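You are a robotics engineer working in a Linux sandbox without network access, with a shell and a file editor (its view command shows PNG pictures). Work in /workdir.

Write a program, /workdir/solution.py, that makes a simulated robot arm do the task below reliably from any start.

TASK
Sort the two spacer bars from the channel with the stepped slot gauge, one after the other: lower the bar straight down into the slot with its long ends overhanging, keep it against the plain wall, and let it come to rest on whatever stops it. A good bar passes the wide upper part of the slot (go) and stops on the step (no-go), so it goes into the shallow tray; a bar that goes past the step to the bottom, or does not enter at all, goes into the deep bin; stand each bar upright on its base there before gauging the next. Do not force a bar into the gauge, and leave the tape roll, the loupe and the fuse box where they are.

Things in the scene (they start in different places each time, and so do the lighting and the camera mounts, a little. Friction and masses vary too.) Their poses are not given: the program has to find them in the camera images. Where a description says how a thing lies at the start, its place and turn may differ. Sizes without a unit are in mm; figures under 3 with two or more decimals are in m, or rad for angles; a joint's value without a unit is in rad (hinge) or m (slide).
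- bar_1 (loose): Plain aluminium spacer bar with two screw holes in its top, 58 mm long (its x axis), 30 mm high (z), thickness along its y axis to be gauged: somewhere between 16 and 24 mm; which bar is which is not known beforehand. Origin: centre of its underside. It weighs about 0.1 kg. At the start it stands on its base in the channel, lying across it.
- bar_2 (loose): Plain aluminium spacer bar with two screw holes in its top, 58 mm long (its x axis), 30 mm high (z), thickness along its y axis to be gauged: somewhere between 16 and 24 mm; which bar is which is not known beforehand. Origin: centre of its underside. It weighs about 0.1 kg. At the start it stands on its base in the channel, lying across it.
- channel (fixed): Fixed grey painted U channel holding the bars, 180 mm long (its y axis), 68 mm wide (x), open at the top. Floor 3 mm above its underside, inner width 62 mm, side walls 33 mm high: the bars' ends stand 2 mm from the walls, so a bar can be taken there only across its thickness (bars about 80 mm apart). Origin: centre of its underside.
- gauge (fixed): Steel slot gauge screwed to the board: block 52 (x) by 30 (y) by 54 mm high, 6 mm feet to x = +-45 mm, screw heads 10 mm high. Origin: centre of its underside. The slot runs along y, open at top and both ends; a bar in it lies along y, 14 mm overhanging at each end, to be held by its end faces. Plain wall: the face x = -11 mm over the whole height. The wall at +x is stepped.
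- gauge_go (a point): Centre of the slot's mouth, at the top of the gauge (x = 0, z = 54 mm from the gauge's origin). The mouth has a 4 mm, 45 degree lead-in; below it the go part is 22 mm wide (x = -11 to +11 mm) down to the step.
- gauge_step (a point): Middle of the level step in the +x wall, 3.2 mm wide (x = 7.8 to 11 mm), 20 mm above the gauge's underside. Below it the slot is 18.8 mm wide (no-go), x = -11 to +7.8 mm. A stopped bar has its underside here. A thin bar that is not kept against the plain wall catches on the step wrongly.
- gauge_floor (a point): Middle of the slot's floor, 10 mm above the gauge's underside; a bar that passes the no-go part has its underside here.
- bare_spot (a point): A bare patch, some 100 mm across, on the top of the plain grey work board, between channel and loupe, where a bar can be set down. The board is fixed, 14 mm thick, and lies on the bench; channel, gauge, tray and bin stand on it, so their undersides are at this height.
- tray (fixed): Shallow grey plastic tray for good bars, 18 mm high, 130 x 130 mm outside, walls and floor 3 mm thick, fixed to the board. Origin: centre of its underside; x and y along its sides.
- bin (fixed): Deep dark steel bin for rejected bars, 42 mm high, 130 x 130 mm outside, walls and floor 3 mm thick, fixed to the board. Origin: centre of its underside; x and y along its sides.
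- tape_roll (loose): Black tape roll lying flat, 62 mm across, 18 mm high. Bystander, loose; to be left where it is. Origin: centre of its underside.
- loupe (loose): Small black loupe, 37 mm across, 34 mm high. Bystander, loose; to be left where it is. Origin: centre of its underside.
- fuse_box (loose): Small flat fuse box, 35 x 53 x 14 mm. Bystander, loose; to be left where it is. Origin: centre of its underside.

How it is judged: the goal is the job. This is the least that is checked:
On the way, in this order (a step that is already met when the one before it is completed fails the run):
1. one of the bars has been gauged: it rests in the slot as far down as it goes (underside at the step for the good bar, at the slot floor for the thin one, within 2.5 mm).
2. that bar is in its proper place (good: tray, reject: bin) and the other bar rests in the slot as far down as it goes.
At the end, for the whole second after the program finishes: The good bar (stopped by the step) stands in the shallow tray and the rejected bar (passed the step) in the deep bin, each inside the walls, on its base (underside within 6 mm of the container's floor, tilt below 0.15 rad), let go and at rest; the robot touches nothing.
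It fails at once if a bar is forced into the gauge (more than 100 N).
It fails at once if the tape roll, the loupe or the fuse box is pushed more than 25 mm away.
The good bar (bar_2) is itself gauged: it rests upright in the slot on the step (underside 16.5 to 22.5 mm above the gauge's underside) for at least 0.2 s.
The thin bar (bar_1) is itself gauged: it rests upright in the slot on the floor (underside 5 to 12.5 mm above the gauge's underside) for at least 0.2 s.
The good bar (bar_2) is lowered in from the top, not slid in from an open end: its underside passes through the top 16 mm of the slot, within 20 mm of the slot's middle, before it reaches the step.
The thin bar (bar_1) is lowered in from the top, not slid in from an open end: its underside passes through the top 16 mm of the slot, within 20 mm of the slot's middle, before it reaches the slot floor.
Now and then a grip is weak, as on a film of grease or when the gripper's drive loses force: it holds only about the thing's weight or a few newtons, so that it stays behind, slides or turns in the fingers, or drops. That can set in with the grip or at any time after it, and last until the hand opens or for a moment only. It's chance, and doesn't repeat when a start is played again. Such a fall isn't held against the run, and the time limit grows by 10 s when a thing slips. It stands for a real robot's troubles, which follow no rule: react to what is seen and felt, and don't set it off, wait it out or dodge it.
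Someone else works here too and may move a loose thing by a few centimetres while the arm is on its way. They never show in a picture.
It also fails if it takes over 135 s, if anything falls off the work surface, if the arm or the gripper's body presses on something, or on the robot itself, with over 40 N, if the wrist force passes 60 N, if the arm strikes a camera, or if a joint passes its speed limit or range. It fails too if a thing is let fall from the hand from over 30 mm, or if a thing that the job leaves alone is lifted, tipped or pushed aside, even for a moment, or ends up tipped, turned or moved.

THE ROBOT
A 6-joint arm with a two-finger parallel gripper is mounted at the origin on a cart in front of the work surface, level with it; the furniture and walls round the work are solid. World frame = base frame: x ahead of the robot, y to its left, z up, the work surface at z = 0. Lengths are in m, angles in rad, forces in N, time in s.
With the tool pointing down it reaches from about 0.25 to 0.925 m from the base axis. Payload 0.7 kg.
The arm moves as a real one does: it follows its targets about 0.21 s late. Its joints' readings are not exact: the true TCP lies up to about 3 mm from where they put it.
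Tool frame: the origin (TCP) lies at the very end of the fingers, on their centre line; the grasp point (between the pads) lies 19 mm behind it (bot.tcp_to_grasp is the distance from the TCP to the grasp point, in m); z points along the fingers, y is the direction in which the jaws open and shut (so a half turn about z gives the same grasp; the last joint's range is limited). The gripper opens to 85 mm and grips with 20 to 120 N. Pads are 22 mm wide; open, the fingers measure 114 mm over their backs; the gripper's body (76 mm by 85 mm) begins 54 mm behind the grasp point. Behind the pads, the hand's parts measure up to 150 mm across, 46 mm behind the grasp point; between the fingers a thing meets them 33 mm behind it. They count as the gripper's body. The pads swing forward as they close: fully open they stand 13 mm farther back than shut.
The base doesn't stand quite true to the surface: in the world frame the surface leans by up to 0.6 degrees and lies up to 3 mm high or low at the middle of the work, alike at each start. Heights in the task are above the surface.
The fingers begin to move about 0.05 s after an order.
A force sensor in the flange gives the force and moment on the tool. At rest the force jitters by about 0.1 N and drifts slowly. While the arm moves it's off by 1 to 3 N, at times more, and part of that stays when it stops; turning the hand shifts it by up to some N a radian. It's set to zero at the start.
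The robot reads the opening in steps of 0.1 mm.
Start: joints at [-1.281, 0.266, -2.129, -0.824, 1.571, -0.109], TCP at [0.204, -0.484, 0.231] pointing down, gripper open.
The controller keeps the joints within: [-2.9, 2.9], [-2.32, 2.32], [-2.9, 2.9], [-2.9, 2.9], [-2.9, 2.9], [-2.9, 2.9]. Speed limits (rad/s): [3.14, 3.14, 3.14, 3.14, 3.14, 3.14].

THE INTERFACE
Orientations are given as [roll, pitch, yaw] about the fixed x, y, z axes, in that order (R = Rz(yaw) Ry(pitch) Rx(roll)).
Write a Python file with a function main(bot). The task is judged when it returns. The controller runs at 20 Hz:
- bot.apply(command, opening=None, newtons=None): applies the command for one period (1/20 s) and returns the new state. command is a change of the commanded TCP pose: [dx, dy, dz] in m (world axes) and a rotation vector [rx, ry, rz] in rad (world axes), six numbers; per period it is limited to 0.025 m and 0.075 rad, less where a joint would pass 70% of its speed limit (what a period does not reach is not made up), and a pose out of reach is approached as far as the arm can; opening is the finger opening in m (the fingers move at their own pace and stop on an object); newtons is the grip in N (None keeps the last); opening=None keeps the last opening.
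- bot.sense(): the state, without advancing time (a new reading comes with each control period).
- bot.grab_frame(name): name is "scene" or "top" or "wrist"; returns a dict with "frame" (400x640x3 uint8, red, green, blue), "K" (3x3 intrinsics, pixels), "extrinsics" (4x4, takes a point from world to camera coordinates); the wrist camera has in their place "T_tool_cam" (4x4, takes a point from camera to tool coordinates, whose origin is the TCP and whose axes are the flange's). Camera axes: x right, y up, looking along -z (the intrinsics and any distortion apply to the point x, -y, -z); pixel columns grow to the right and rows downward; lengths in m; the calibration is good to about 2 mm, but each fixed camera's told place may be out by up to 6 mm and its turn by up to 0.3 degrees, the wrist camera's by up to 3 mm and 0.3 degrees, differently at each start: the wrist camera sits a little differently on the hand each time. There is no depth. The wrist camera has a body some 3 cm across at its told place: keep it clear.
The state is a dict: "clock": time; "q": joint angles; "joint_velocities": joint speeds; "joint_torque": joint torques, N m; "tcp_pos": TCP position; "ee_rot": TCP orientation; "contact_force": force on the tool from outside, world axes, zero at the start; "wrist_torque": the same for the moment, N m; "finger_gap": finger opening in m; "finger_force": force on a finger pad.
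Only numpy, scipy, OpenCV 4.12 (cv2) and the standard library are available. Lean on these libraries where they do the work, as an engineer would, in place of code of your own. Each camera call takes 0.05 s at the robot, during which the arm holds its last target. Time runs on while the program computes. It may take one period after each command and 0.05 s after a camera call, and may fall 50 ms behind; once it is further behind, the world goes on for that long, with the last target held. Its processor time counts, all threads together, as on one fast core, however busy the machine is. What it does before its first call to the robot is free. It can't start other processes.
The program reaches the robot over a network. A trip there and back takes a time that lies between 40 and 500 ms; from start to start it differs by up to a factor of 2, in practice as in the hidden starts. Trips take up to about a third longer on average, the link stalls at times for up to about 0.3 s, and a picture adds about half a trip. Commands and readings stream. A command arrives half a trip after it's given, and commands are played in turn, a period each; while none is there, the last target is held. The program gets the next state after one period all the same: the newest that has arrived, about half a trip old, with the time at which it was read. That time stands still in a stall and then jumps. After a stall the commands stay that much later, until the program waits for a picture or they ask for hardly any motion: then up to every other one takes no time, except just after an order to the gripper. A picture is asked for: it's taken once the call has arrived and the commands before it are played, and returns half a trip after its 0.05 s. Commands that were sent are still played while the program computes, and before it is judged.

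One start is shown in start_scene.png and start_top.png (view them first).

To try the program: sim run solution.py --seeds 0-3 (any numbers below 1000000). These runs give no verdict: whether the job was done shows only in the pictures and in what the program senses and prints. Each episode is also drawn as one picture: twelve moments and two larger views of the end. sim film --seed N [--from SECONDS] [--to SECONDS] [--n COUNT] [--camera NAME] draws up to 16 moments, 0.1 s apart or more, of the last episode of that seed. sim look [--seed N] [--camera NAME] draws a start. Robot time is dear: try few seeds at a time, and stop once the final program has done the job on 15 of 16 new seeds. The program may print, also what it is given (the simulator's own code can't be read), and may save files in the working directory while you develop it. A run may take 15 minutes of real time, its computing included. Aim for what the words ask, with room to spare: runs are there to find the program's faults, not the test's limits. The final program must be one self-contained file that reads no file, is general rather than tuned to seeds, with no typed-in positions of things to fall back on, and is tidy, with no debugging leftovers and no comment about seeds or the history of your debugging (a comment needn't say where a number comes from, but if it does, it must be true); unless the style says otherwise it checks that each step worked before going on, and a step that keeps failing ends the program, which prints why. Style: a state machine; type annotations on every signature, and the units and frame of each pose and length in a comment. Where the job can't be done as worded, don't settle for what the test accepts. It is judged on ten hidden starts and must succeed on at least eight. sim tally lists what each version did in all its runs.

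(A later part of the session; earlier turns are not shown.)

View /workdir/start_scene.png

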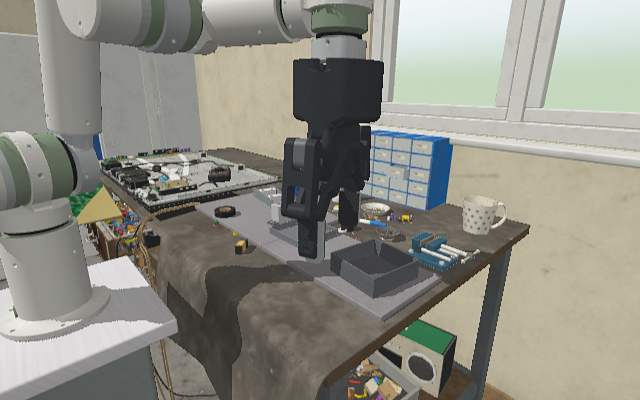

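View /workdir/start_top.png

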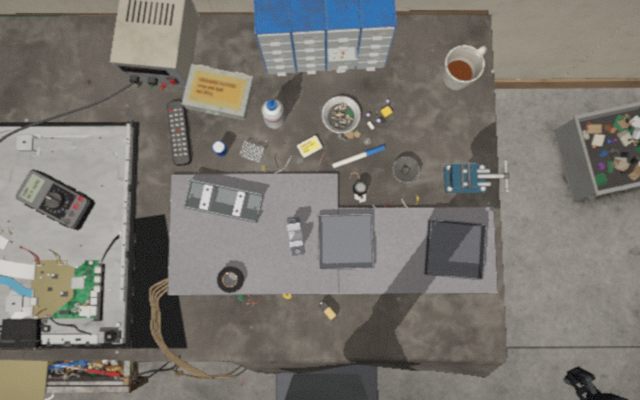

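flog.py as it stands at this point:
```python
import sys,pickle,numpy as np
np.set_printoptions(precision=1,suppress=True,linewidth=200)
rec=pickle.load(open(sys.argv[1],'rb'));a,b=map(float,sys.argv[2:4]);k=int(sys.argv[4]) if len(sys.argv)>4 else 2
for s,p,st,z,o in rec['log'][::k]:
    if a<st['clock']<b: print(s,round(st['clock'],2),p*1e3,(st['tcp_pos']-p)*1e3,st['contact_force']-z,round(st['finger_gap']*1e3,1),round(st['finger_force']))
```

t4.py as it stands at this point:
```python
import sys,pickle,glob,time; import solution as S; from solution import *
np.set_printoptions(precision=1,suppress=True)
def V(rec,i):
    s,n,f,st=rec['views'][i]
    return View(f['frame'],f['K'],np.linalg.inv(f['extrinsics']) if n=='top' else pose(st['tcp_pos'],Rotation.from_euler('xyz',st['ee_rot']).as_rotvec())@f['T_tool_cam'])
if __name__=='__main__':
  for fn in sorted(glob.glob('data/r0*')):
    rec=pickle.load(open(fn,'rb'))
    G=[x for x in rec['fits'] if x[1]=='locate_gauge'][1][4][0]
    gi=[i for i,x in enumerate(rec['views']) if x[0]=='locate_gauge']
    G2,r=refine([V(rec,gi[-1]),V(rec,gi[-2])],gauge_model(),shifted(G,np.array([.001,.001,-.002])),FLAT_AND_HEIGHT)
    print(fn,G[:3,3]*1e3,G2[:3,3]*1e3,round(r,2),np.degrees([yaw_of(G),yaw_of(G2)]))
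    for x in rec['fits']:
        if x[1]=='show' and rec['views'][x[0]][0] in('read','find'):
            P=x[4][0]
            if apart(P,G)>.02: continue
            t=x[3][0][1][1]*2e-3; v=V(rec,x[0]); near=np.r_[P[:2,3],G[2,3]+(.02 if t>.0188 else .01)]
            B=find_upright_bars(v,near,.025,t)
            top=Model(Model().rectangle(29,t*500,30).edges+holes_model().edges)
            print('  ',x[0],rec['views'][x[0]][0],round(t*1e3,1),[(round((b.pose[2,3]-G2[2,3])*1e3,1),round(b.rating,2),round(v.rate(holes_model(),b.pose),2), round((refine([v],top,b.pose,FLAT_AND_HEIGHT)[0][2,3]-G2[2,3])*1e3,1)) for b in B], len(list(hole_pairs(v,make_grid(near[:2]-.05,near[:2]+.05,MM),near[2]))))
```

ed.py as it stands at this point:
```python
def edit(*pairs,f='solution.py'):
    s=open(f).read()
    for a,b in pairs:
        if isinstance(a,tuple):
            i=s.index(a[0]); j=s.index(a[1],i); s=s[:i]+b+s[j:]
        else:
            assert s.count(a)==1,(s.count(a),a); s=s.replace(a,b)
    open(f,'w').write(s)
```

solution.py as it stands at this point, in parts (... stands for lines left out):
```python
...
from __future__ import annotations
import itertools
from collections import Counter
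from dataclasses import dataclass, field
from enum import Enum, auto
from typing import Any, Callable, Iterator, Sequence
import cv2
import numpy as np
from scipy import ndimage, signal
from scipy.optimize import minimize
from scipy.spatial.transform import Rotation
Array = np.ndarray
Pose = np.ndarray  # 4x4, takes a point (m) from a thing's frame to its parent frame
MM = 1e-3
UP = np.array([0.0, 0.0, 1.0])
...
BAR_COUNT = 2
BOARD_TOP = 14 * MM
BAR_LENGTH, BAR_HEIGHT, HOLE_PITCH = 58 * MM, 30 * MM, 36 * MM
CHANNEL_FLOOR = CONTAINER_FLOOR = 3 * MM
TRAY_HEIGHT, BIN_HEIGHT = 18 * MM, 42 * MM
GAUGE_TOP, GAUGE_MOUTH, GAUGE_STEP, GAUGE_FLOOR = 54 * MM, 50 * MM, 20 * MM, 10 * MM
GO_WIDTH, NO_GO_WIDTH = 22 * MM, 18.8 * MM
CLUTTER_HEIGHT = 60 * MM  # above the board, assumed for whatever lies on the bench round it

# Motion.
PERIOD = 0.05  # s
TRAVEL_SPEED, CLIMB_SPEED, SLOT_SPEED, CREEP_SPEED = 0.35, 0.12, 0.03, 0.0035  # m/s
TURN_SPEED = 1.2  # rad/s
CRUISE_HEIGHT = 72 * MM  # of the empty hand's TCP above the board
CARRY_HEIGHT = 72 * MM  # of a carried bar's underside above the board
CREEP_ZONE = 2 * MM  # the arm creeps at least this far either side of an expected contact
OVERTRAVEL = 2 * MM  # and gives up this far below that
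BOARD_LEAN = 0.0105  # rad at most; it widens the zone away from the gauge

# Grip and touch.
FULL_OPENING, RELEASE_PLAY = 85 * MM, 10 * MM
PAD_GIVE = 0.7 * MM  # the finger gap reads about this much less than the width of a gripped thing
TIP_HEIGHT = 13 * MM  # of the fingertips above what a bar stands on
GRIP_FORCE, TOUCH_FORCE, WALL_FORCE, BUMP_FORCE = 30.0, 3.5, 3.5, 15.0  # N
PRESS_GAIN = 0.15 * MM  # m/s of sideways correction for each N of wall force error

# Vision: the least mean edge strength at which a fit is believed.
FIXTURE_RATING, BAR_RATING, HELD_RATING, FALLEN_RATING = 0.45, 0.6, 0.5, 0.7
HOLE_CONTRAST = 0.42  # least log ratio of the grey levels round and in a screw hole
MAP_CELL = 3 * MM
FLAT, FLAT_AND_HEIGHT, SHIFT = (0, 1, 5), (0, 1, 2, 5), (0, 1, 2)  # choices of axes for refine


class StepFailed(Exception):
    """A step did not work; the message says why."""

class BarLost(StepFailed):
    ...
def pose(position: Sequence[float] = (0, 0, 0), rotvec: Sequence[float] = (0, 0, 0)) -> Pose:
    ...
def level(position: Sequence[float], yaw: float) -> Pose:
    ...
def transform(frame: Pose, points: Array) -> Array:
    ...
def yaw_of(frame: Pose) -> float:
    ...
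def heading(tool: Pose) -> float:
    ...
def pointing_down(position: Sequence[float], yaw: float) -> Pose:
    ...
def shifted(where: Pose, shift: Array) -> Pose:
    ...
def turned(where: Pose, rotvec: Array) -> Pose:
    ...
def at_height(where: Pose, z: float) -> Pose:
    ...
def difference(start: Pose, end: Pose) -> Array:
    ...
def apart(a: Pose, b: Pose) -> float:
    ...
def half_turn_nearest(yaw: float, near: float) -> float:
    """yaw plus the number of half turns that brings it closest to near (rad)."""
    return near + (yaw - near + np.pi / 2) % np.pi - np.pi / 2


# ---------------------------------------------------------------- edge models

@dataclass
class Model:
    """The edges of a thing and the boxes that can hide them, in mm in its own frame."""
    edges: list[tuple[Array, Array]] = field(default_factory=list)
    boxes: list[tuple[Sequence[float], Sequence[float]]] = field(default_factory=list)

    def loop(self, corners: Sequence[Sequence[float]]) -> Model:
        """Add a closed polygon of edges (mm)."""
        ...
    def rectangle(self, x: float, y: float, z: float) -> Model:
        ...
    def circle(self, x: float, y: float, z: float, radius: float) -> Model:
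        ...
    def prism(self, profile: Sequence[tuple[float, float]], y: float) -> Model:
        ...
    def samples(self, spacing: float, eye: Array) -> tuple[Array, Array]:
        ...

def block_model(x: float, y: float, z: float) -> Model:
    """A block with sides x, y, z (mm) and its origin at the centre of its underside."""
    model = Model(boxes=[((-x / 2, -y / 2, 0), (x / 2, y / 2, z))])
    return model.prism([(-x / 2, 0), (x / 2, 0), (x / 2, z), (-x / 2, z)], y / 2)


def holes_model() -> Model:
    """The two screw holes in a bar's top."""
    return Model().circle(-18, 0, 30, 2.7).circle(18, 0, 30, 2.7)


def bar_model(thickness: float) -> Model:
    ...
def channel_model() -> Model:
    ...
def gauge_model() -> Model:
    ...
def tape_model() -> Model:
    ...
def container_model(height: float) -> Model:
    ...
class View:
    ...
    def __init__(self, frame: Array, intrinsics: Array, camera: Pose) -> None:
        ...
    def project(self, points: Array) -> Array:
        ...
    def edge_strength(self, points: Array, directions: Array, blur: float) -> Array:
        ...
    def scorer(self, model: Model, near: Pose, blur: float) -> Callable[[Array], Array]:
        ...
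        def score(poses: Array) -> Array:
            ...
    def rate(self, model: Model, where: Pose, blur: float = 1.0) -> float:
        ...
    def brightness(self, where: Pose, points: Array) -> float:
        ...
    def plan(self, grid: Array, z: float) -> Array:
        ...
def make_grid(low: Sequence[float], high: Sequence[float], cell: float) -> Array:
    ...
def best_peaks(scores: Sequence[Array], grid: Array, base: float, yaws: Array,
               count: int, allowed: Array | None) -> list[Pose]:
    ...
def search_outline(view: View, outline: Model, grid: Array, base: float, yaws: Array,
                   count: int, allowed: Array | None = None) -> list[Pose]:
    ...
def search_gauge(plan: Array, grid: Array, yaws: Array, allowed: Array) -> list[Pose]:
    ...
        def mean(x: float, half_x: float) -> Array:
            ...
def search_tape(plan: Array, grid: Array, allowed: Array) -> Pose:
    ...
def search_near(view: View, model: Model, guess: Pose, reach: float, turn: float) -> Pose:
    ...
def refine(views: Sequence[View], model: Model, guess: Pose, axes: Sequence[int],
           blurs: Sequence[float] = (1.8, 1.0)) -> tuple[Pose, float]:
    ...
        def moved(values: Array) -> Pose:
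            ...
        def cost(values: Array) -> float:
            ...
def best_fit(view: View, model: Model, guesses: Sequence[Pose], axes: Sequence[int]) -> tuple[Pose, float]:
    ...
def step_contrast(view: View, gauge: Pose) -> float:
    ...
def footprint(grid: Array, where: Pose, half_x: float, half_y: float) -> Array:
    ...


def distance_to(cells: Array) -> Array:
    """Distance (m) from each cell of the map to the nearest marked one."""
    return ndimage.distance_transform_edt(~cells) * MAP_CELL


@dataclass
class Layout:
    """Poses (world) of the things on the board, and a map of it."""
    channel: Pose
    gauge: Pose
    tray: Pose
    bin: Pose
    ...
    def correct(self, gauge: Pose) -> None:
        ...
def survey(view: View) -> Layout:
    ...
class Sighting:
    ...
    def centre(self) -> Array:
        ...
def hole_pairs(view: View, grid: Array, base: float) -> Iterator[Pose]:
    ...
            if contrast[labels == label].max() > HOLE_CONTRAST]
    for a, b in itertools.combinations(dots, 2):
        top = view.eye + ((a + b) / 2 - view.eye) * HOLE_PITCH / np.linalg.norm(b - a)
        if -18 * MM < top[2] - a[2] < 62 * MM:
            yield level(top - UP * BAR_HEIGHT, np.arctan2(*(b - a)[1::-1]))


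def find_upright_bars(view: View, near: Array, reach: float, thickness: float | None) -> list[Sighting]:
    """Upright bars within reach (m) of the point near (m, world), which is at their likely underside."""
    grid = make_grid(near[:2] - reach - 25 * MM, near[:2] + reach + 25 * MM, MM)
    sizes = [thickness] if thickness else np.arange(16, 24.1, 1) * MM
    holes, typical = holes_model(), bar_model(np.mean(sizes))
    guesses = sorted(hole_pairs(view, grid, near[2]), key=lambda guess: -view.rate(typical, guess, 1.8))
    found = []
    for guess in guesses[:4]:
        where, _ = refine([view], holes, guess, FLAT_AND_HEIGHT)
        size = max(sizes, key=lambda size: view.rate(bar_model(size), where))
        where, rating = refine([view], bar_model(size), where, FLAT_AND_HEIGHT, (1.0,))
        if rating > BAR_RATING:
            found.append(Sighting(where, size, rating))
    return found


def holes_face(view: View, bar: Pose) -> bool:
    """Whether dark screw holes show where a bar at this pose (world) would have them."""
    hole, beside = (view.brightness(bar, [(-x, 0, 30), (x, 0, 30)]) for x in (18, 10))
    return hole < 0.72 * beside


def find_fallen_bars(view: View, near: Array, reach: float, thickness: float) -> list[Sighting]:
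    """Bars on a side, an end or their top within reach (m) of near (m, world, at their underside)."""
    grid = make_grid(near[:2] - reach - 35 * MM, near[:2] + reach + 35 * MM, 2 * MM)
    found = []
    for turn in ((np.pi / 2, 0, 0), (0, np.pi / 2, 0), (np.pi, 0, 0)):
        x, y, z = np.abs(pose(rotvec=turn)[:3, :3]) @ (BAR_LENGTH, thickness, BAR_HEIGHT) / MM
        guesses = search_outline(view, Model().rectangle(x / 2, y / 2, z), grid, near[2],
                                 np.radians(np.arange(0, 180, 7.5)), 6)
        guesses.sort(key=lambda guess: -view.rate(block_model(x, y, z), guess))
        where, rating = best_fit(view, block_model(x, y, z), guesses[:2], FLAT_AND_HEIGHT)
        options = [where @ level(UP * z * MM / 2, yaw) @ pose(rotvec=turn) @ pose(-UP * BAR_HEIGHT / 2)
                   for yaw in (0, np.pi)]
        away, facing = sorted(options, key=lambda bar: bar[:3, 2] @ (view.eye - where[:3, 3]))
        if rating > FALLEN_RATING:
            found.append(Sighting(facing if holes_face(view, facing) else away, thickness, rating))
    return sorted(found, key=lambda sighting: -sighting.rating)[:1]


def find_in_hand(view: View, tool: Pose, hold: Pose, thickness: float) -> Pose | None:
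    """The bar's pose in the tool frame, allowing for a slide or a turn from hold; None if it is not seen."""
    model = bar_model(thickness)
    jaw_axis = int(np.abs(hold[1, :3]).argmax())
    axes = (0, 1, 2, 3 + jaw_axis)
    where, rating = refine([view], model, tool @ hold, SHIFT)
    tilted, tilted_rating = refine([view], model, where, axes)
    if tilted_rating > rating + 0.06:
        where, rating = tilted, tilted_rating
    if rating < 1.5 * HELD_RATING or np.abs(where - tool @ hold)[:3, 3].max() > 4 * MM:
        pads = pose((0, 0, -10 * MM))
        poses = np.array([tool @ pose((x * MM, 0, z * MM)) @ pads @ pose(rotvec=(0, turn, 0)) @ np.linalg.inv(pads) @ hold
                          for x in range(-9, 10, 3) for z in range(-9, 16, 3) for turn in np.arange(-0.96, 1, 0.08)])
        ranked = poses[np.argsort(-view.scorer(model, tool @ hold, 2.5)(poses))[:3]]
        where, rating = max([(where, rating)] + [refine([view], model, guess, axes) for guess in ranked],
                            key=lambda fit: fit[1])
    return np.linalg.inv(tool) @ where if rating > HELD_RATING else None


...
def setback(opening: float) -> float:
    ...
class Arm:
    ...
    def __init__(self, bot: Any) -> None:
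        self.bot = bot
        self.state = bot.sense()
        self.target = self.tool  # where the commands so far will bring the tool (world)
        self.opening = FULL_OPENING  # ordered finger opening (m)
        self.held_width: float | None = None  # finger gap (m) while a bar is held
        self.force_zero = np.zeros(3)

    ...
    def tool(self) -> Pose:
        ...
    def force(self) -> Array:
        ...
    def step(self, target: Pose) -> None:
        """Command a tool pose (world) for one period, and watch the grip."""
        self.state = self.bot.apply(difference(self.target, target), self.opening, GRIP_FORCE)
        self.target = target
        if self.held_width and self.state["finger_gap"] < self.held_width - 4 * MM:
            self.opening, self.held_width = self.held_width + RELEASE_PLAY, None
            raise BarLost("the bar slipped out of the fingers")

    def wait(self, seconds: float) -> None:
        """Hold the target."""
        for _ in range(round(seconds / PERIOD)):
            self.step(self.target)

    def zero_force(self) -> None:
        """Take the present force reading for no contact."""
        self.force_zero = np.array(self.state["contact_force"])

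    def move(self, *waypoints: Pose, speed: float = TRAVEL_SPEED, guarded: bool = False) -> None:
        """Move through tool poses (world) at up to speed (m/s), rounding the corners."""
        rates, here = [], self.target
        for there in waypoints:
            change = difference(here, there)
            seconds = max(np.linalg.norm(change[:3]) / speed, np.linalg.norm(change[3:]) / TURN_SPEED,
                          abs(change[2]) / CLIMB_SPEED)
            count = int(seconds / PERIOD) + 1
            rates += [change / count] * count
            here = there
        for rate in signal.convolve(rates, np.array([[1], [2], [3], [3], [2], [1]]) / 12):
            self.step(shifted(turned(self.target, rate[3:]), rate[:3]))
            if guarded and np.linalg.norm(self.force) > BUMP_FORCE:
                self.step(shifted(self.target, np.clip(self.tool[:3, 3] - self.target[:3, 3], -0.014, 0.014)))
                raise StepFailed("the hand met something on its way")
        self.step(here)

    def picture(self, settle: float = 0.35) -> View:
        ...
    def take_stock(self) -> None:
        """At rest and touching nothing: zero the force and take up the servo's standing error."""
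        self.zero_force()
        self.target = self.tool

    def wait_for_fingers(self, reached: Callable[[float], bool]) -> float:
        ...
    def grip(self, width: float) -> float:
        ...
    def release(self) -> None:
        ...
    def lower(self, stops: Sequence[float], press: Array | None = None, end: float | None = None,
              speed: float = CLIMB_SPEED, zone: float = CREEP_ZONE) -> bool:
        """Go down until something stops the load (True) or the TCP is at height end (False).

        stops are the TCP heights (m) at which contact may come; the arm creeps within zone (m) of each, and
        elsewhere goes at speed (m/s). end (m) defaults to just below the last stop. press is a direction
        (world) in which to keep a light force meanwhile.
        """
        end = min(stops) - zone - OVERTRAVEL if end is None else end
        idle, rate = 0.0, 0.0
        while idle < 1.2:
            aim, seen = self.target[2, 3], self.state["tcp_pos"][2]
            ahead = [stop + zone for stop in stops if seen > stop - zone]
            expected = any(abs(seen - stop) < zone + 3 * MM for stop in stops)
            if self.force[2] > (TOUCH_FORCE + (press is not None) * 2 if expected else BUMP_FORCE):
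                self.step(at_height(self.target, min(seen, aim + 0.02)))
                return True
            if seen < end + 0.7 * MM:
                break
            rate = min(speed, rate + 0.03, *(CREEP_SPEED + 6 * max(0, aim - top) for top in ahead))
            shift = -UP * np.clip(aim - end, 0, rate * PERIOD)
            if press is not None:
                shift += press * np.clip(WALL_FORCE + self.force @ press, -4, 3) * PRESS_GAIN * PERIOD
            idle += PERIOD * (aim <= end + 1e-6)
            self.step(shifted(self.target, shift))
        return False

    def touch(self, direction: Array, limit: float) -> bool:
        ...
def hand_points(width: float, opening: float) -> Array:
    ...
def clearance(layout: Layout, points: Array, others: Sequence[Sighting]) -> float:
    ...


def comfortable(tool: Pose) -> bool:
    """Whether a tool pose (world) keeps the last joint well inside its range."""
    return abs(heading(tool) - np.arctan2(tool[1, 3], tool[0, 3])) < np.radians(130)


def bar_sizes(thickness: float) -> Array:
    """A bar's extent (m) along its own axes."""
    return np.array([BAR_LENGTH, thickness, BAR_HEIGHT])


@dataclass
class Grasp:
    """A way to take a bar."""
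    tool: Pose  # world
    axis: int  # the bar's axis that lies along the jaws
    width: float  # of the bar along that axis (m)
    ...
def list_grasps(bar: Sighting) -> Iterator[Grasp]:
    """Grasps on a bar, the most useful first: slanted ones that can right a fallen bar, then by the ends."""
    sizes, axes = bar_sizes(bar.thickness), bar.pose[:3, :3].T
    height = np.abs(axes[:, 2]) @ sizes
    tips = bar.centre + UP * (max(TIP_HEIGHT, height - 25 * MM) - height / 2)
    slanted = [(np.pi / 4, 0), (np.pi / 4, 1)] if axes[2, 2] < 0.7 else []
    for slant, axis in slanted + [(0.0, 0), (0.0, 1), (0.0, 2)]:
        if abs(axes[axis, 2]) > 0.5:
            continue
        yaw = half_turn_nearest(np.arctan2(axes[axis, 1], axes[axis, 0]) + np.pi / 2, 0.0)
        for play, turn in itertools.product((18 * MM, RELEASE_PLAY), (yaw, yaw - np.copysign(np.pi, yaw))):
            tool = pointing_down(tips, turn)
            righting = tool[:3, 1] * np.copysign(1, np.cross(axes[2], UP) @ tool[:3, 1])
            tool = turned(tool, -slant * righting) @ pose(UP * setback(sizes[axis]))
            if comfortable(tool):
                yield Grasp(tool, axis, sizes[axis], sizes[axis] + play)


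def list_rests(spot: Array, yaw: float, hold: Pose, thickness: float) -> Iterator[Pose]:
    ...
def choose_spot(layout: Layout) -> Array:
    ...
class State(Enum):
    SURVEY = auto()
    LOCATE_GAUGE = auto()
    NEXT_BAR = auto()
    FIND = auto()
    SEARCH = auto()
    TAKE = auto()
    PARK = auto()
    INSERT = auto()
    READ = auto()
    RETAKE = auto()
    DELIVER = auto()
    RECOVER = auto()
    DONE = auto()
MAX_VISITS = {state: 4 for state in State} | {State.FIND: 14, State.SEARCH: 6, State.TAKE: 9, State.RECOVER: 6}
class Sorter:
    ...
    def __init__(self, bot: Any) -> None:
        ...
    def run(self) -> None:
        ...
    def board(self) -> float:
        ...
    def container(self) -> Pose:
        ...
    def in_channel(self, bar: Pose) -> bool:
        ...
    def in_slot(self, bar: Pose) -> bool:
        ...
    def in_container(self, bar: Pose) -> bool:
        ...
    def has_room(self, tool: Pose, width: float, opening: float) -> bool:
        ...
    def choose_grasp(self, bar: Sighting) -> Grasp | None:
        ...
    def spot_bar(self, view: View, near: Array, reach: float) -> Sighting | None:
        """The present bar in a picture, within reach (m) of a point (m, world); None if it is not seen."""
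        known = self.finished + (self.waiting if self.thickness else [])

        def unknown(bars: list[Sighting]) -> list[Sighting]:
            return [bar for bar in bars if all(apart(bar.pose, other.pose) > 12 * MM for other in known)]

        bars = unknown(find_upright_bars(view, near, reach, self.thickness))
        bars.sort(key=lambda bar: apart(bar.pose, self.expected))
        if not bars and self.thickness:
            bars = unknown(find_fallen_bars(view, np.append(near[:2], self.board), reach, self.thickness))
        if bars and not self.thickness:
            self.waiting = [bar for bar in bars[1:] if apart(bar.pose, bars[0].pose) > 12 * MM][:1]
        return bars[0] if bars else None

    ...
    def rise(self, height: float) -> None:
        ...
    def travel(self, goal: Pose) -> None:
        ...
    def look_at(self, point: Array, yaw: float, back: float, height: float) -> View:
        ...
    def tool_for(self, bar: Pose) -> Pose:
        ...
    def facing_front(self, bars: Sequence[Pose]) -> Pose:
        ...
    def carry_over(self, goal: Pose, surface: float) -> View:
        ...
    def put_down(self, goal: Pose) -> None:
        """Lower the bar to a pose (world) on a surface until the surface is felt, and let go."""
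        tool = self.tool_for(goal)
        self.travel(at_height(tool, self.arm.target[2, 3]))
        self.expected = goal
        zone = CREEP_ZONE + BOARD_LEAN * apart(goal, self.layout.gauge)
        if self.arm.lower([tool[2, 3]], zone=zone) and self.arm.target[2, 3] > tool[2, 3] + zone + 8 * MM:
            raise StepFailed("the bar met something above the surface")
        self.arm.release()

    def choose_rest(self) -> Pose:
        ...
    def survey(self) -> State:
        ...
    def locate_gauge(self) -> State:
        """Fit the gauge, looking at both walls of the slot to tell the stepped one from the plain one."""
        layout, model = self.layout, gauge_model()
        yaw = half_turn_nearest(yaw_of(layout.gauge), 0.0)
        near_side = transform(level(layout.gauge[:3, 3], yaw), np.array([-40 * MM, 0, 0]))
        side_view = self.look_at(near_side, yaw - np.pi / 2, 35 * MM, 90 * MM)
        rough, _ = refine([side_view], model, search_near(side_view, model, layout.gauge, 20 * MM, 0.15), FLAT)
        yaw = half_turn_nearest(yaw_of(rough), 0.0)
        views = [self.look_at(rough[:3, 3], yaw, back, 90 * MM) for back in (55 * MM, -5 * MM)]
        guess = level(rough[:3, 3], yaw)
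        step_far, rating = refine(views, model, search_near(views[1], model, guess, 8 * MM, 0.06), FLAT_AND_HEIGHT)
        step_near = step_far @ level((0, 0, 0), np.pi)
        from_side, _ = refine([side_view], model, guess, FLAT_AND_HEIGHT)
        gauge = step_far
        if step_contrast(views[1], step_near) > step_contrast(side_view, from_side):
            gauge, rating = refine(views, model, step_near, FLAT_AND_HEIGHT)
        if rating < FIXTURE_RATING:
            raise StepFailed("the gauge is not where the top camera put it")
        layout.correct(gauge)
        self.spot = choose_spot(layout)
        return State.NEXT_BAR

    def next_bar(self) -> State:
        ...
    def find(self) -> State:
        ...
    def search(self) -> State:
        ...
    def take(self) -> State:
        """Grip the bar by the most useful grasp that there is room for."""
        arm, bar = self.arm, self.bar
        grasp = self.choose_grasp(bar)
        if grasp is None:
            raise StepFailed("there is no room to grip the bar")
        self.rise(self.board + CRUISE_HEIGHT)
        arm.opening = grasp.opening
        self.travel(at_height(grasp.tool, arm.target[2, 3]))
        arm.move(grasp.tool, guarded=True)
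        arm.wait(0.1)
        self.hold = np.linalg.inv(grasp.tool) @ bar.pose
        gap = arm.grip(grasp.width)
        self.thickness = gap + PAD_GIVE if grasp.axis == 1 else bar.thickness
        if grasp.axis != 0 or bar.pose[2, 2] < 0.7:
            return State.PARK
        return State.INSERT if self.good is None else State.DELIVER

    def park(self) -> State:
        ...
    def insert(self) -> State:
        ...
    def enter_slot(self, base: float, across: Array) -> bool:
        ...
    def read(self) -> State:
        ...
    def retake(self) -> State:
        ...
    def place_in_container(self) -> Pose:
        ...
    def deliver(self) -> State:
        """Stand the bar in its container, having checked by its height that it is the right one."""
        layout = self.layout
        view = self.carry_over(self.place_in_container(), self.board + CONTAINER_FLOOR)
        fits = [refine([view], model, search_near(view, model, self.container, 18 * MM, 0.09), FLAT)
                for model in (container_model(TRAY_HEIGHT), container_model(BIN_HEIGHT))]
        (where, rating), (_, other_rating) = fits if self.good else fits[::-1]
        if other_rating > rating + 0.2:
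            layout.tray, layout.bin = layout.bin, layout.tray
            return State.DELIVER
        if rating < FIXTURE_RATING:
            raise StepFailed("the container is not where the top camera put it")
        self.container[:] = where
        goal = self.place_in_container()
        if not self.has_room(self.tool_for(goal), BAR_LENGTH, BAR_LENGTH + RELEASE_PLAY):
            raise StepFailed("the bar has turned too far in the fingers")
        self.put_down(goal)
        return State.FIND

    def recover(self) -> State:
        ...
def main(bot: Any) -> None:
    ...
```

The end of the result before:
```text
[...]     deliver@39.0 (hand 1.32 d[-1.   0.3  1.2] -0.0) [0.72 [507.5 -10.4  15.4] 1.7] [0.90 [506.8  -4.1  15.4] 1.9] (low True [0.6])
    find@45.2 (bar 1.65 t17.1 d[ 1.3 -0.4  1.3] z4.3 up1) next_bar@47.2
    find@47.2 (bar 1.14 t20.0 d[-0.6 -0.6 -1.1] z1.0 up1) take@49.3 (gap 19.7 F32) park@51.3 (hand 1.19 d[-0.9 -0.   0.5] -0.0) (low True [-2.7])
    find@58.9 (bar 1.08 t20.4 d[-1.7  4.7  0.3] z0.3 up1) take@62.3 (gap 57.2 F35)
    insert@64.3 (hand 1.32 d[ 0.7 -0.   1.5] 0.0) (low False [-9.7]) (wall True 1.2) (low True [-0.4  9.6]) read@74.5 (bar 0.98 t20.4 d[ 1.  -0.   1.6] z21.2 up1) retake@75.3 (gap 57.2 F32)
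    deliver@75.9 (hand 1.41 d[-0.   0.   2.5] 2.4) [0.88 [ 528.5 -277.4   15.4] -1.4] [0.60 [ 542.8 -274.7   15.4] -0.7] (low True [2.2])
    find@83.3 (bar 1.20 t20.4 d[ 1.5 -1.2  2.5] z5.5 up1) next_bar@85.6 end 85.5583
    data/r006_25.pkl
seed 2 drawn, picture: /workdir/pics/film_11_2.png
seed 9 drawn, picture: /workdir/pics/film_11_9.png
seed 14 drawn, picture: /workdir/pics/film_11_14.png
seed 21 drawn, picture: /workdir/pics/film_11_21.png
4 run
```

```bash
cd /workdir; python3 flog.py data/r007* 63.3 65 1; echo;  python3 flog.py data/r008* 11.4 13.5 2; echo; python3 flog.py data/r007* 24.6 27 2;echo; python3 flog.py data/r005* 22.5 24.5 1
cat > t7.py <<'E'
from t4 import *
for fn in sorted(glob.glob('data/r0*')):
    rec=pickle.load(open(fn,'rb'))
    F=[x[4][0] for x in rec['fits'] if x[1]=='locate_gauge']; G=F[1]
    gi=[i for i,x in enumerate(rec['views']) if x[0]=='locate_gauge']
    m=gauge_model(); side,r0=refine([V(rec,gi[0])],m,F[0],FLAT_AND_HEIGHT)
    o=''
    for i in (gi[-2],gi[-1]):
        a,r=refine([V(rec,i)],m,at_height(G,side[2,3]),FLAT); b,r2=refine([V(rec,i)],m,a,FLAT_AND_HEIGHT)
        o+=f' | dx {(np.linalg.inv(G)@a)[0,3]*1e3:.1f} yaw {np.degrees(yaw_of(a)):.1f} free z {b[2,3]*1e3:.1f} r{r2:.2f} qd {abs(rec["views"][i][3]["joint_velocities"]).max():.3f}'
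    print(fn,f'G z{G[2,3]*1e3:.1f} side z{side[2,3]*1e3:.1f} yaw {np.degrees(yaw_of(side)):.1f}',o)
E
python3 t7.py
```

```text
take 63.33 [641.5  49.1  21.5] [ 1.3  1.3 20.3] [-0.5 -0.3  0.6] 76.0 0
take 63.39 [641.5  49.1  21.5] [ 1.1  1.3 16. ] [-0.5 -0.2  0.2] 76.0 0
take 63.44 [641.5  49.1  21.5] [ 0.7  1.3 11.9] [ 0.1 -0.   0.3] 76.0 0
take 63.49 [641.5  49.1  21.5] [0.2 1.3 8. ] [-0.2  0.4  0.5] 76.0 0
take 63.5 [641.5  49.1  21.5] [0.1 1.3 7.4] [-0.7  0.4  0.4] 76.0 0
take 63.55 [641.5  49.1  21.5] [-0.2  1.3  4.5] [-0.3 -0.2  0.6] 76.0 0
take 63.6 [641.5  49.1  21.5] [-0.4  1.3  2.5] [-0.2 -0.  -0.1] 72.6 0
take 63.62 [641.5  49.1  21.5] [-0.4  1.3  2.1] [-0.3 -0.1  0.1] 70.2 0
take 63.66 [641.5  49.1  21.5] [-0.4  1.2  1.3] [-0.6 -5.8  1.7] 64.5 1
take 63.71 [641.5  49.1  21.5] [-0.1  1.3  1. ] [-10.4   2.   29.8] 57.5 28
take 63.81 [641.5  49.1  21.5] [0.3 1.3 1.1] [-1.  -0.2  4.4] 57.2 36
take 63.88 [641.5  49.1  21.5] [0.2 1.3 1.1] [-0.2 -0.   3.3] 57.2 36
insert 63.93 [641.5  49.1  22. ] [0.2 1.3 0.5] [-0.4 -0.   3.9] 57.2 36
insert 63.99 [641.5  49.1  23.3] [ 0.1  1.3 -1.2] [-0.  -0.2  1.6] 57.8 9
insert 64.04 [641.5  49.1  26.1] [-0.   1.3 -4.4] [-0.3  0.1  1.2] 57.9 8
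insert 64.09 [641.5  49.1  30.3] [-0.1  1.4 -8.8] [-0.1 -0.   1. ] 57.9 7
insert 64.14 [641.5  49.1  35.4] [ -0.2   1.4 -14. ] [0.3 0.2 1.2] 57.9 7
insert 64.19 [641.5  49.1  40.9] [ -0.2   1.3 -19.6] [0.1 0.2 1.1] 57.9 7
insert 64.24 [641.5  49.1  46.5] [ -0.2   1.3 -25.1] [0.1 0.3 1.3] 57.9 7
insert 64.29 [641.5  49.1  52.1] [ -0.2   1.4 -30.7] [-0.1  0.2  1.1] 57.9 7
insert 64.32 [641.5  49.1  57.6] [ -0.2   1.4 -36.2] [0.1 0.4 1.1] 57.9 7
insert 64.37 [641.5  49.1  63.2] [ -0.2   1.4 -41.8] [-0.   0.2  1.2] 57.9 7
insert 64.39 [641.5  49.1  68.7] [ -0.2   1.4 -47.3] [-0.   0.2  1.4] 57.9 7
insert 64.44 [641.5  49.1  74.3] [ -0.2   1.4 -53. ] [0.7 0.2 1.7] 57.9 7
insert 64.49 [641.5  49.1  79.8] [ -1.2   1.4 -58.7] [ 0.3 -0.5 -0.1] 57.9 7
insert 64.59 [641.5  49.1  84.9] [ -2.5   1.4 -59.3] [-0.5  0.3 -2.3] 57.9 6
insert 64.64 [641.5  49.1  89.1] [ -2.1   1.4 -58.5] [-0.7 -0.3 -1.9] 57.9 5
insert 64.68 [641.5  49.1  91.9] [ -1.6   1.4 -56.9] [-0.5 -0.3 -0.2] 57.9 4
insert 64.73 [641.5  49.1  93.3] [ -1.3   1.4 -53.4] [-0.6 -0.3 -0.6] 57.5 6
insert 64.79 [641.5  49.1  93.7] [ -1.2   1.4 -48.2] [ 0.1 -0.4 -0.8] 50.3 0
find 64.84 [640.4  49.4  93.4] [ -0.2   1.1 -43. ] [-0.   0.   0.3] 42.7 0
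find 64.89 [637.2  50.1  92.5] [  2.8   0.4 -36.9] [-0.4 -0.2  0.5] 34.8 0
find 64.94 [631.8  51.2  90.9] [  7.9  -0.7 -30.1] [ 0.3 -0.8  0.5] 26.9 0
find 64.99 [625.4  52.6  89. ] [ 14.   -2.1 -23.1] [-0.7 -0.5  0.4] 18.9 0

take 11.42 [588.7 164.3  32.6] [ 2.3  1.3 20.8] [ 0.4 -0.5  0.5] 35.0 0
take 11.47 [588.7 164.3  32.6] [ 2.1  1.3 15.6] [ 0.5 -0.8  1.3] 35.0 0
take 11.59 [588.7 164.3  32.6] [0.7 1.  5.3] [-0.8 -0.7  0. ] 35.0 0
take 11.71 [588.7 164.3  32.6] [0.4 0.9 1.4] [-0.4 -0.1 -0.2] 35.0 0
take 11.81 [588.7 164.3  32.6] [0.5 0.9 0.7] [-0.2 -0.1 -0.1] 24.2 0
take 11.87 [588.7 164.3  32.6] [0.7 0.9 0.8] [ 0.  -1.   1.8] 16.2 34
take 12.03 [588.7 164.3  32.6] [0.8 0.9 0.7] [-0.4 -0.5  2.7] 16.2 34
park 12.12 [588.7 164.3  34.5] [ 0.8  0.9 -1.2] [-0.3 -0.1  2.5] 16.2 34
park 12.12 [588.7 164.3  41.6] [ 0.8  0.9 -8.3] [-0.3 -0.1  2.5] 16.2 34
park 12.33 [588.7 164.3  52.5] [  0.9   0.9 -19.2] [-1.2 -0.5  6.6] 16.2 35
park 12.43 [588.7 164.3  63.9] [  0.9   0.9 -30.7] [-1.7 -0.7  6.4] 16.2 35
park 12.53 [588.7 164.3  75.4] [  0.9   0.9 -42.1] [-1.7 -0.6  6.4] 16.2 35
park 12.62 [588.7 164.3  86.8] [  0.8   0.9 -53.5] [1.4 0.4 2.7] 16.2 34
park 12.72 [588.7 164.3  96.3] [ -1.5   0.5 -61.3] [ 6.2  0.7 -4.4] 16.2 33
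park 12.81 [588.7 164.3 100.5] [ -1.4   0.5 -57.1] [ 1.3 -0.1 -2.5] 16.2 34
park 12.93 [588.7 164.3 101. ] [ -1.4   0.5 -43.8] [ 2.9 -0.1 -1.7] 16.2 34
park 13.01 [589.6 162.5 101. ] [ -2.9   2.3 -34.1] [ 0.5  0.1 -1.2] 16.2 34
park 13.13 [592.9 155.5 101. ] [ -6.4   9.2 -20. ] [-1.1 -0.6 -0.6] 16.2 34
park 13.22 [598.  144.8 101. ] [-10.3  20.2 -11.2] [-0.7 -1.2 -0.4] 16.9 12
park 13.32 [603.3 133.6 101. ] [-14.7  31.6  -4. ] [-0.1 -0.4  0.8] 15.5 0
find 13.4 [605.4 128.4 100.9] [-16.5  36.8  -1.7] [-0.7 -0.3  0. ] 3.4 0

take 24.63 [642.   47.   22.2] [0.4 0.1 4.1] [-0.3  0.1 -0.2] 76.0 0
take 24.73 [642.   47.   22.2] [0.1 0.1 1.5] [-0.3 -0.2 -0.2] 70.2 0
take 24.77 [642.   47.   22.2] [0.1 0.1 1.1] [-0.1 -0.  -0.3] 65.6 0
take 24.94 [642.   47.   22.2] [0.5 0.  1.1] [0.5 0.  3.3] 57.2 35
take 25.05 [642.   47.   22.2] [ 0.5 -0.   1.1] [0.5 0.4 2.8] 57.2 35
insert 25.15 [642.   47.   24.2] [ 0.6 -0.  -0.9] [-1.  0.  7.] 57.2 35
insert 25.24 [642.   47.   31.6] [ 0.6  0.  -8.4] [-1.2 -0.1  6.9] 57.2 35
insert 25.36 [642.   47.   43.1] [  0.6   0.  -19.8] [-1.3  0.2  6.8] 57.2 35
insert 25.44 [642.  47.  55.] [  0.6  -0.  -31.7] [-1.2  0.   7. ] 57.2 35
insert 25.51 [642.   47.   66.9] [  0.6   0.  -43.6] [-1.3  0.1  7. ] 57.2 35
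insert 25.66 [642.   47.   78.8] [  0.6   0.  -55.6] [-1.3 -0.1  6.9] 57.2 35
insert 25.76 [642.   47.   88.8] [ -1.8   0.  -64.8] [ 0.   0.1 -2.3] 57.2 34
insert 25.86 [642.   47.   93.2] [ -2.3   0.1 -60.9] [-0.6 -0.  -1.7] 57.2 34
insert 25.95 [642.   47.   93.7] [ -1.7   0.1 -49.9] [ 0.3  1.6 -1.4] 57.2 34
insert 26.02 [636.7  47.3  93.7] [  3.7  -0.2 -40.3] [ 0.4  0.5 -1.1] 57.2 34
insert 26.12 [616.8  48.2  93.7] [ 23.1  -1.2 -29.3] [ 0.4 -0.1 -0.5] 57.8 8
insert 26.24 [586.2  49.7  93.7] [ 53.6  -2.6 -15.2] [ 0.2 -0.5 -0.7] 57.0 39
insert 26.33 [554.3  51.2  93.7] [86.6 -4.1 -7.1] [-0.7 -0.1 -0.6] 57.0 39
insert 26.46 [527.7  52.5  93.7] [113.5  -5.4  -2.1] [ 0.1 -0.3 -1.6] 57.0 39
insert 26.56 [515.7  53.   93.7] [123.6  -6.    0.1] [ 1.9  0.3 -1. ] 57.0 39
insert 26.66 [514.4  53.1  93.7] [111.6  -5.8  -0.1] [ 1.6 -0.7 -1.5] 57.0 39
insert 26.72 [514.4  53.1  93.7] [99.3 -5.6 -0.2] [-0.9  0.3 -2. ] 57.0 39
insert 26.82 [514.4  53.1  93.7] [73.2 -5.2 -0.3] [ 0.  -0.1 -0.9] 57.0 39
insert 26.92 [514.4  53.1  93.7] [45.6 -4.8 -0.2] [-1.5  1.  -0.1] 57.0 39

take 22.52 [621.   56.2  22.1] [ 1.1 -1.3 21.9] [-0.2 -0.4  0.3] 76.0 0
take 22.55 [621.   56.2  22.1] [ 1.1 -1.2 19.4] [ 0.1 -0.7 -0. ] 76.0 0
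take 22.6 [621.   56.2  22.1] [ 1.1 -0.9 14.4] [-0.3 -1.7 -0.1] 76.0 0
take 22.68 [621.   56.2  22.1] [ 0.8 -0.5  7.6] [-0.2 -0.2  0.3] 76.0 0
take 22.74 [621.   56.2  22.1] [ 0.7 -0.4  4.5] [-0.5 -1.   0.4] 76.0 0
take 22.79 [621.   56.2  22.1] [ 0.7 -0.3  2.8] [-0.8 -0.8  0.5] 76.0 0
take 22.84 [621.   56.2  22.1] [ 0.7 -0.2  1.9] [-0.4 -0.4  0.1] 71.4 0
take 22.89 [621.   56.2  22.1] [ 0.4 -0.1  1.2] [-0.6 -0.8  0.4] 64.5 0
take 22.93 [621.   56.2  22.1] [ 0.3 -0.1  1. ] [-0.3 -0.5  0.3] 59.6 0
take 22.96 [621.   56.2  22.1] [ 0.7 -0.1  1.3] [1.1 0.2 0.9] 57.2 35
take 23.01 [621.   56.2  22.1] [ 0.7 -0.1  1.2] [-0.1 -0.2  2.1] 57.2 35
take 23.08 [621.   56.2  22.1] [ 0.7 -0.1  1.2] [-0.1 -0.3  3.3] 57.2 35
insert 23.12 [621.   56.2  22.6] [ 0.7 -0.1  0.7] [-0.4 -0.3  3.8] 57.2 35
insert 23.15 [621.   56.2  24. ] [ 0.7 -0.1 -0.7] [-0.3 -0.5  3.6] 57.2 35
insert 23.2 [621.   56.2  26.9] [ 0.7 -0.1 -3.6] [-0.3 -0.2  5. ] 57.2 35
insert 23.27 [621.   56.2  31.2] [ 0.7 -0.1 -8. ] [-1.9 -0.3  7.2] 57.2 35
insert 23.32 [621.   56.2  36.5] [  0.8  -0.1 -13.3] [-2.  -0.3  7.5] 57.2 35
insert 23.38 [621.   56.2  42.3] [  0.7  -0.1 -19. ] [-2.  -0.3  7.5] 57.2 35
insert 23.45 [621.   56.2  48.1] [  0.8  -0.1 -24.8] [-2.1 -0.3  7.4] 57.2 35
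insert 23.5 [621.   56.2  53.9] [  0.8  -0.1 -30.6] [-2.3 -0.3  7.6] 57.2 35
insert 23.52 [621.   56.2  59.6] [  0.8  -0.1 -36.4] [-2.1 -0.3  7.4] 57.2 35
insert 23.56 [621.   56.2  65.4] [  0.8  -0.1 -42.1] [-2.1 -0.5  7.4] 57.2 35
insert 23.61 [621.   56.2  71.2] [  0.8  -0.1 -47.9] [-2.1 -0.2  7.3] 57.2 35
insert 23.68 [621.   56.2  77. ] [  0.7  -0.1 -53.7] [ 0.9 -0.3  4.6] 57.2 35
insert 23.74 [621.   56.2  82.3] [ -0.8  -0.1 -58.8] [ 0.1 -0.2 -1.1] 57.2 35
insert 23.79 [621.   56.2  86.6] [ -2.4  -0.1 -61.5] [-0.6 -0.5 -1.1] 57.2 35
insert 23.82 [621.   56.2  89.5] [ -2.6  -0.1 -61.8] [-0.4 -1.1 -1.2] 57.2 35
insert 23.88 [621.   56.2  90.9] [ -2.3  -0.1 -58. ] [-0.5 -0.8 -1.6] 57.2 35
insert 23.94 [621.   56.2  91.4] [ -1.8  -0.1 -50.4] [-0.7 -1.6 -1.4] 57.2 35
insert 23.99 [621.   56.2  91.4] [ -1.6  -0.1 -44.1] [-0.9 -0.9 -1.3] 57.2 35
insert 24.02 [619.7  56.6  91.4] [ -0.3  -0.5 -40. ] [-0.9 -0.9 -1.5] 57.2 35
insert 24.07 [615.8  57.7  91.4] [  3.4  -1.6 -34. ] [ 0.  -1.1 -1.4] 57.2 35
insert 24.14 [608.   60.   91.4] [ 10.7  -3.9 -26.4] [ 0.6  0.1 -0.4] 57.2 35
insert 24.19 [596.3  63.5  91.4] [ 22.   -7.3 -20.9] [ 0.  -1.2 -0.7] 57.2 35
insert 24.23 [582.   67.6  91.4] [ 36.4 -11.5 -17.3] [ 0.  -0.8 -0.1] 57.2 35
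insert 24.27 [566.4  72.2  91.4] [ 52.6 -16.1 -12.2] [-0.3 -1.3 -0.9] 57.2 35
insert 24.34 [550.9  76.8  91.4] [ 68.9 -20.6  -6.8] [-1.  -1.  -0.5] 57.2 35
insert 24.39 [535.3  81.4  91.4] [ 84.8 -25.2  -4.2] [-0.3 -0.8 -0.8] 57.2 35
insert 24.44 [519.7  85.9  91.4] [100.5 -29.8  -2.6] [-0.2 -0.7 -1.1] 57.2 35
insert 24.49 [505.4  90.1  91.4] [114.7 -34.   -1.6] [-0.2 -1.1 -1. ] 57.2 35
data/r000_898.pkl G z15.2 side z14.9 yaw -13.2  | dx -0.2 yaw -12.9 free z 17.2 r1.13 qd 0.013 | dx 0.1 yaw -12.3 free z 16.3 r1.02 qd 0.009
data/r001_756.pkl G z13.9 side z15.0 yaw -10.3  | dx 0.2 yaw -9.4 free z 18.3 r1.36 qd 0.007 | dx 0.7 yaw -9.7 free z 15.9 r1.47 qd 0.009
data/r002_136.pkl G z15.2 side z17.6 yaw 0.8  | dx -0.8 yaw 0.9 free z 19.3 r1.31 qd 0.011 | dx 0.9 yaw 0.5 free z 17.3 r1.19 qd 0.024
data/r003_538.pkl G z13.8 side z13.8 yaw -3.3  | dx -0.1 yaw -2.7 free z 15.1 r1.49 qd 0.001 | dx 0.2 yaw -2.5 free z 14.3 r1.10 qd 0.008
data/r004_24.pkl G z15.8 side z16.2 yaw 10.2  | dx -0.2 yaw 11.0 free z 16.5 r1.08 qd 0.004 | dx 0.4 yaw 10.8 free z 16.6 r1.15 qd 0.003
data/r005_893.pkl G z11.8 side z14.7 yaw 15.7  | dx 0.0 yaw 15.9 free z 16.7 r1.45 qd 0.016 | dx 1.7 yaw 16.0 free z 15.5 r1.15 qd 0.006
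data/r006_25.pkl G z15.4 side z15.7 yaw -10.0  | dx 0.2 yaw -9.3 free z 16.0 r1.15 qd 0.011 | dx 0.3 yaw -9.8 free z 15.7 r1.27 qd 0.003
data/r007_756.pkl G z14.1 side z15.6 yaw -10.1  | dx 0.0 yaw -9.3 free z 17.3 r1.38 qd 0.008 | dx 0.7 yaw -9.8 free z 15.7 r1.46 qd 0.008
data/r008_389.pkl G z16.3 side z16.2 yaw -6.9  | dx -0.2 yaw -6.5 free z 18.3 r1.35 qd 0.014 | dx 0.2 yaw -6.5 free z 16.6 r1.13 qd 0.008
```

```bash
cd /workdir; python3 - <<'E'
from ed import edit
edit(
(("        rough, _ = refine([side_view]","        if rating < FIXTURE_RATING:\n            raise StepFailed(\"the gauge"),'''        guess = search_near(side_view, model, level(layout.gauge[:3, 3], yaw), 20 * MM, 0.15)
        from_side, _ = refine([side_view], model, guess, FLAT_AND_HEIGHT)  # this view gives the height best
        views = [self.look_at(from_side[:3, 3], yaw_of(from_side), back, 90 * MM) for back in (55 * MM, -5 * MM)]
        gauge, rating = refine(views, model, search_near(views[1], model, from_side, 8 * MM, 0.06), FLAT)
        reversed_gauge = gauge @ level((0, 0, 0), np.pi)
        if step_contrast(views[1], reversed_gauge) > step_contrast(side_view, from_side):
            gauge, rating = refine(views, model, reversed_gauge, FLAT)
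'''),
("TRAVEL_SPEED, CLIMB_SPEED, SLOT_SPEED, CREEP_SPEED = 0.35, 0.12, 0.03, 0.0035","TRAVEL_SPEED, CARRY_SPEED, CLIMB_SPEED, SLOT_SPEED, CREEP_SPEED = 0.35, 0.2, 0.12, 0.03, 0.0035"),
("= 30.0, 3.5, 3.5, 15.0","= 25.0, 3.5, 3.5, 15.0"),
('''    def move(self, *waypoints: Pose, speed: float = TRAVEL_SPEED, guarded: bool = False) -> None:
        """Move through tool poses (world) at up to speed (m/s), rounding the corners."""
''','''    def move(self, *waypoints: Pose, guarded: bool = False) -> None:
        """Move through tool poses (world), rounding the corners; if guarded, back off from a bump."""
        speed = CARRY_SPEED if self.held_width else TRAVEL_SPEED
'''),
('''        if self.held_width and self.state["finger_gap"] < self.held_width - 4 * MM:
''','''        self.grip_faltered |= self.state["finger_force"] < 0.6 * GRIP_FORCE
        if self.held_width and self.state["finger_gap"] < self.held_width - 6 * MM:
'''),
('''        self.force_zero = np.zeros(3)
''','''        self.grip_faltered = False  # the pad force has sagged since the last picture
        self.force_zero = np.zeros(3)
'''),
(("    def zero_force","    def move"),""),
('''        self.zero_force()
        self.target = self.tool
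''','''        self.force_zero = np.array(self.state["contact_force"])
        self.target = self.tool
        self.grip_faltered = False
'''),
('''            ahead = [stop + zone for stop in stops if seen > stop - zone]
            expected = any(abs(seen - stop) < zone + 3 * MM for stop in stops)
''','''            early = zone + SLIDE * self.grip_faltered  # a bar that has slid down lands sooner
            ahead = [stop + early for stop in stops if seen > stop - zone]
            expected = any(-zone < seen - stop < early + 3 * MM for stop in stops) or seen < min(stops)
'''),
("OVERTRAVEL = 2","SLIDE = 8 * MM  # and this much more above it if the grip has faltered\nOVERTRAVEL = 2"),
("# and gives up this far below that","# it gives up this far below the zone"),
("self.arm.target[2, 3] > tool[2, 3] + zone + 8 * MM:","self.arm.target[2, 3] > tool[2, 3] + zone + 1.5 * SLIDE:"),
# leaning bars
('''def find_upright_bars(''','''def fit_bar(view: View, model: Model, guess: Pose) -> tuple[Pose, float]:
    """Fit a bar's pose (world), taking it to lean on something only if that fits much better."""
    where, rating = refine([view], model, guess, FLAT_AND_HEIGHT, (1.0,))
    if rating < CLEAR_RATING:
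        leaning, leaning_rating = best_fit(view, model, [where @ lean for lean in LEANS], range(6))
        if leaning_rating > rating + 0.25:
            return leaning, leaning_rating
    return where, rating


def find_upright_bars('''),
("        where, rating = refine([view], bar_model(size), where, FLAT_AND_HEIGHT, (1.0,))\n","        where, rating = fit_bar(view, bar_model(size), where)\n"),
("        where, rating = best_fit(view, block_model(x, y, z), guesses[:2], FLAT_AND_HEIGHT)\n","        where, rating = best_fit(view, block_model(x, y, z), guesses[:2], FLAT_AND_HEIGHT)\n"),
("FIXTURE_RATING, BAR_RATING, HELD_RATING, FALLEN_RATING = 0.45, 0.6, 0.5, 0.7\n","FIXTURE_RATING, BAR_RATING, HELD_RATING, FALLEN_RATING = 0.45, 0.6, 0.5, 0.7\nCLEAR_RATING = 0.9  # below this, other poses of a bar are tried too\n"),
("rating < 1.5 * HELD_RATING or","rating < CLEAR_RATING or"),
('''        leaning, leaning_rating = best_fit(view, model, [where @ lean for lean in LEANS], range(6))
''','''        top = pose(UP * model.boxes[0][1][2] * MM)
        leans = [where @ top @ pose(rotvec=turn) @ np.linalg.inv(top) for turn in 0.25 * np.r_[np.eye(2, 3), -np.eye(2, 3)]]
        leaning, leaning_rating = best_fit(view, model, leans, range(6))
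'''),
(("    found = []\n    for turn in ((np.pi / 2, 0, 0), (0, np.pi / 2, 0)","\n\ndef find_in_hand"),'''    fits = []
    for turn in ((np.pi / 2, 0, 0), (0, np.pi / 2, 0), (np.pi, 0, 0)):
        x, y, z = np.abs(pose(rotvec=turn)[:3, :3]) @ bar_sizes(thickness) / MM
        block = block_model(x, y, z)
        guesses = search_outline(view, Model().rectangle(x / 2, y / 2, z), grid, near[2],
                                 np.radians(np.arange(0, 180, 7.5)), 12, allowed(grid))
        for guess in sorted(guesses, key=lambda guess: -view.rate(block, guess, 2.5))[:3]:
            where, rating = refine([view], block, guess, FLAT_AND_HEIGHT)
            if -6 * MM < where[2, 3] - near[2] < 58 * MM:
                fits.append((rating, where, block, pose(UP * z * MM / 2), turn))
    if not fits:
        return []
    _, where, block, middle, turn = max(fits, key=lambda fit: fit[0])
    where, rating = fit_bar(view, block, where)
    options = [where @ middle @ level((0, 0, 0), yaw) @ pose(rotvec=turn) @ pose(-UP * BAR_HEIGHT / 2)
               for yaw in (0, np.pi)]
    away, facing = sorted(options, key=lambda bar: bar[:3, 2] @ (view.eye - where[:3, 3]))
    return [Sighting(facing if holes_face(view, facing) else away, thickness, rating)] if rating > FALLEN_RATING else []
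'''),
('''def find_fallen_bars(view: View, near: Array, reach: float, thickness: float) -> list[Sighting]:
    """Bars on a side, an end or their top within reach (m) of near (m, world, at their underside)."""''',
'''def find_fallen_bars(view: View, near: Array, reach: float, thickness: float,
                     allowed: Callable[[Array], Array]) -> list[Sighting]:
    """At most one bar on a side, an end or its top within reach (m) of near (m, world, on the board).

    allowed says which points of a grid (m, world) are worth trying.
    """'''),
(("def bar_sizes","@dataclass\nclass Grasp"),""),
("def holes_model()",'''def bar_sizes(thickness: float) -> Array:
    """A bar's extent (m) along its own axes, given its thickness (m)."""
    return np.array([BAR_LENGTH, thickness, BAR_HEIGHT])


def holes_model()'''),
('''        bars = unknown(find_upright''','''        def unclaimed(grid: Array) -> Array:
            taken = [footprint(grid, other.pose, 34 * MM, 16 * MM) for other in known]
            return ~np.logical_or.reduce(taken + [footprint(grid, self.layout.gauge, 30 * MM, 12 * MM)])

        bars = unknown(find_upright'''),
("reach, self.thickness))\n        if bars and","reach, self.thickness, unclaimed))\n        if bars and"),
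# grasps beside a wall
('''        for play, turn in itertools.product((18 * MM, RELEASE_PLAY), (yaw, yaw - np.copysign(np.pi, yaw))):
            tool = pointing_down(tips, turn)
''','''        sidesteps = (0, 6 * MM, -6 * MM) if axis == 0 else (0, 10 * MM, -10 * MM)
        for sidestep, play, turn in itertools.product(sidesteps[:1] if slant else sidesteps, (18 * MM, RELEASE_PLAY),
                                                      (yaw, yaw - np.copysign(np.pi, yaw))):
            tool = pointing_down(tips, turn) @ pose((sidestep, 0, 0))
'''),
('''        self.hold = np.linalg.inv(grasp.tool) @ bar.pose
        gap''','''        along = bar.pose[:3, grasp.axis]
        squaring = np.cross(along, grasp.tool[:3, 1] * np.sign(along @ grasp.tool[:3, 1]))  # the pads square it up
        middle = pose(UP * BAR_HEIGHT / 2)
        self.hold = np.linalg.inv(grasp.tool) @ turned(bar.pose @ middle, squaring) @ np.linalg.inv(middle)
        gap'''),
)
E
cat > sab.py <<'E'
# staged drops: (state, visit number overall, tilt about jaws [rad], extra yaw, target xy offset fn)
def stage(state,nth,where,tilt,yaw,clear=0.012):
    f=getattr(Sorter,state); n=[0]
    def g(self):
        n[0]+=1
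        if n[0]!=nth: return f(self)
        arm=self.arm; self.rise(self.board+.085); p=where(self)
        t=pointing_down((p[0],p[1],self.board+.095),yaw)@pose(rotvec=(0,tilt,0)); self.travel(t)
        arm.move(at_height(t,self.board+p[2]+clear+.014)); arm.wait(.4); w=arm.held_width; arm.held_width=None; arm.opening=w+.012; arm.wait(.6)
        arm.move(at_height(t,self.board+.09)); print('staged drop at',arm.state['clock'])
        raise BarLost('staged')
    setattr(Sorter,state,g)
spot=lambda s:np.r_[s.spot[:2],0]
E
(cat solution.py devtail.py sab.py; echo "stage('insert',1,spot,0.9,0.3); stage('deliver',2,lambda s:np.r_[s.layout.tray[:2,3],.01],-0.9,0.0)") > dev.py; sim run dev.py --seeds 3,11
```

```text
seed 3: stopped at 27.77 s: the arm or the gripper's body pressed on something with over 40 N (arm forearm on battery_9v_c0) (27.77 s, 1.74 s of it while the program computed)
  peaks (forces smoothed over 0.04 s; joint_speed as a share of its limit): {'wrist_N': 9.48, 'joint_speed': 0.59}
seed 11: stopped at 28.17 s: the arm or the gripper's body pressed on something with over 40 N (arm wrist1 on battery_9v_c0) (28.17 s, 1.62 s of it while the program computed)
  peaks (forces smoothed over 0.04 s; joint_speed as a share of its limit): {'wrist_N': 11.67, 'joint_speed': 0.61}
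seed 3 drawn, picture: /workdir/pics/film_13_3.png
seed 11 drawn, picture: /workdir/pics/film_13_11.png
2 run
```

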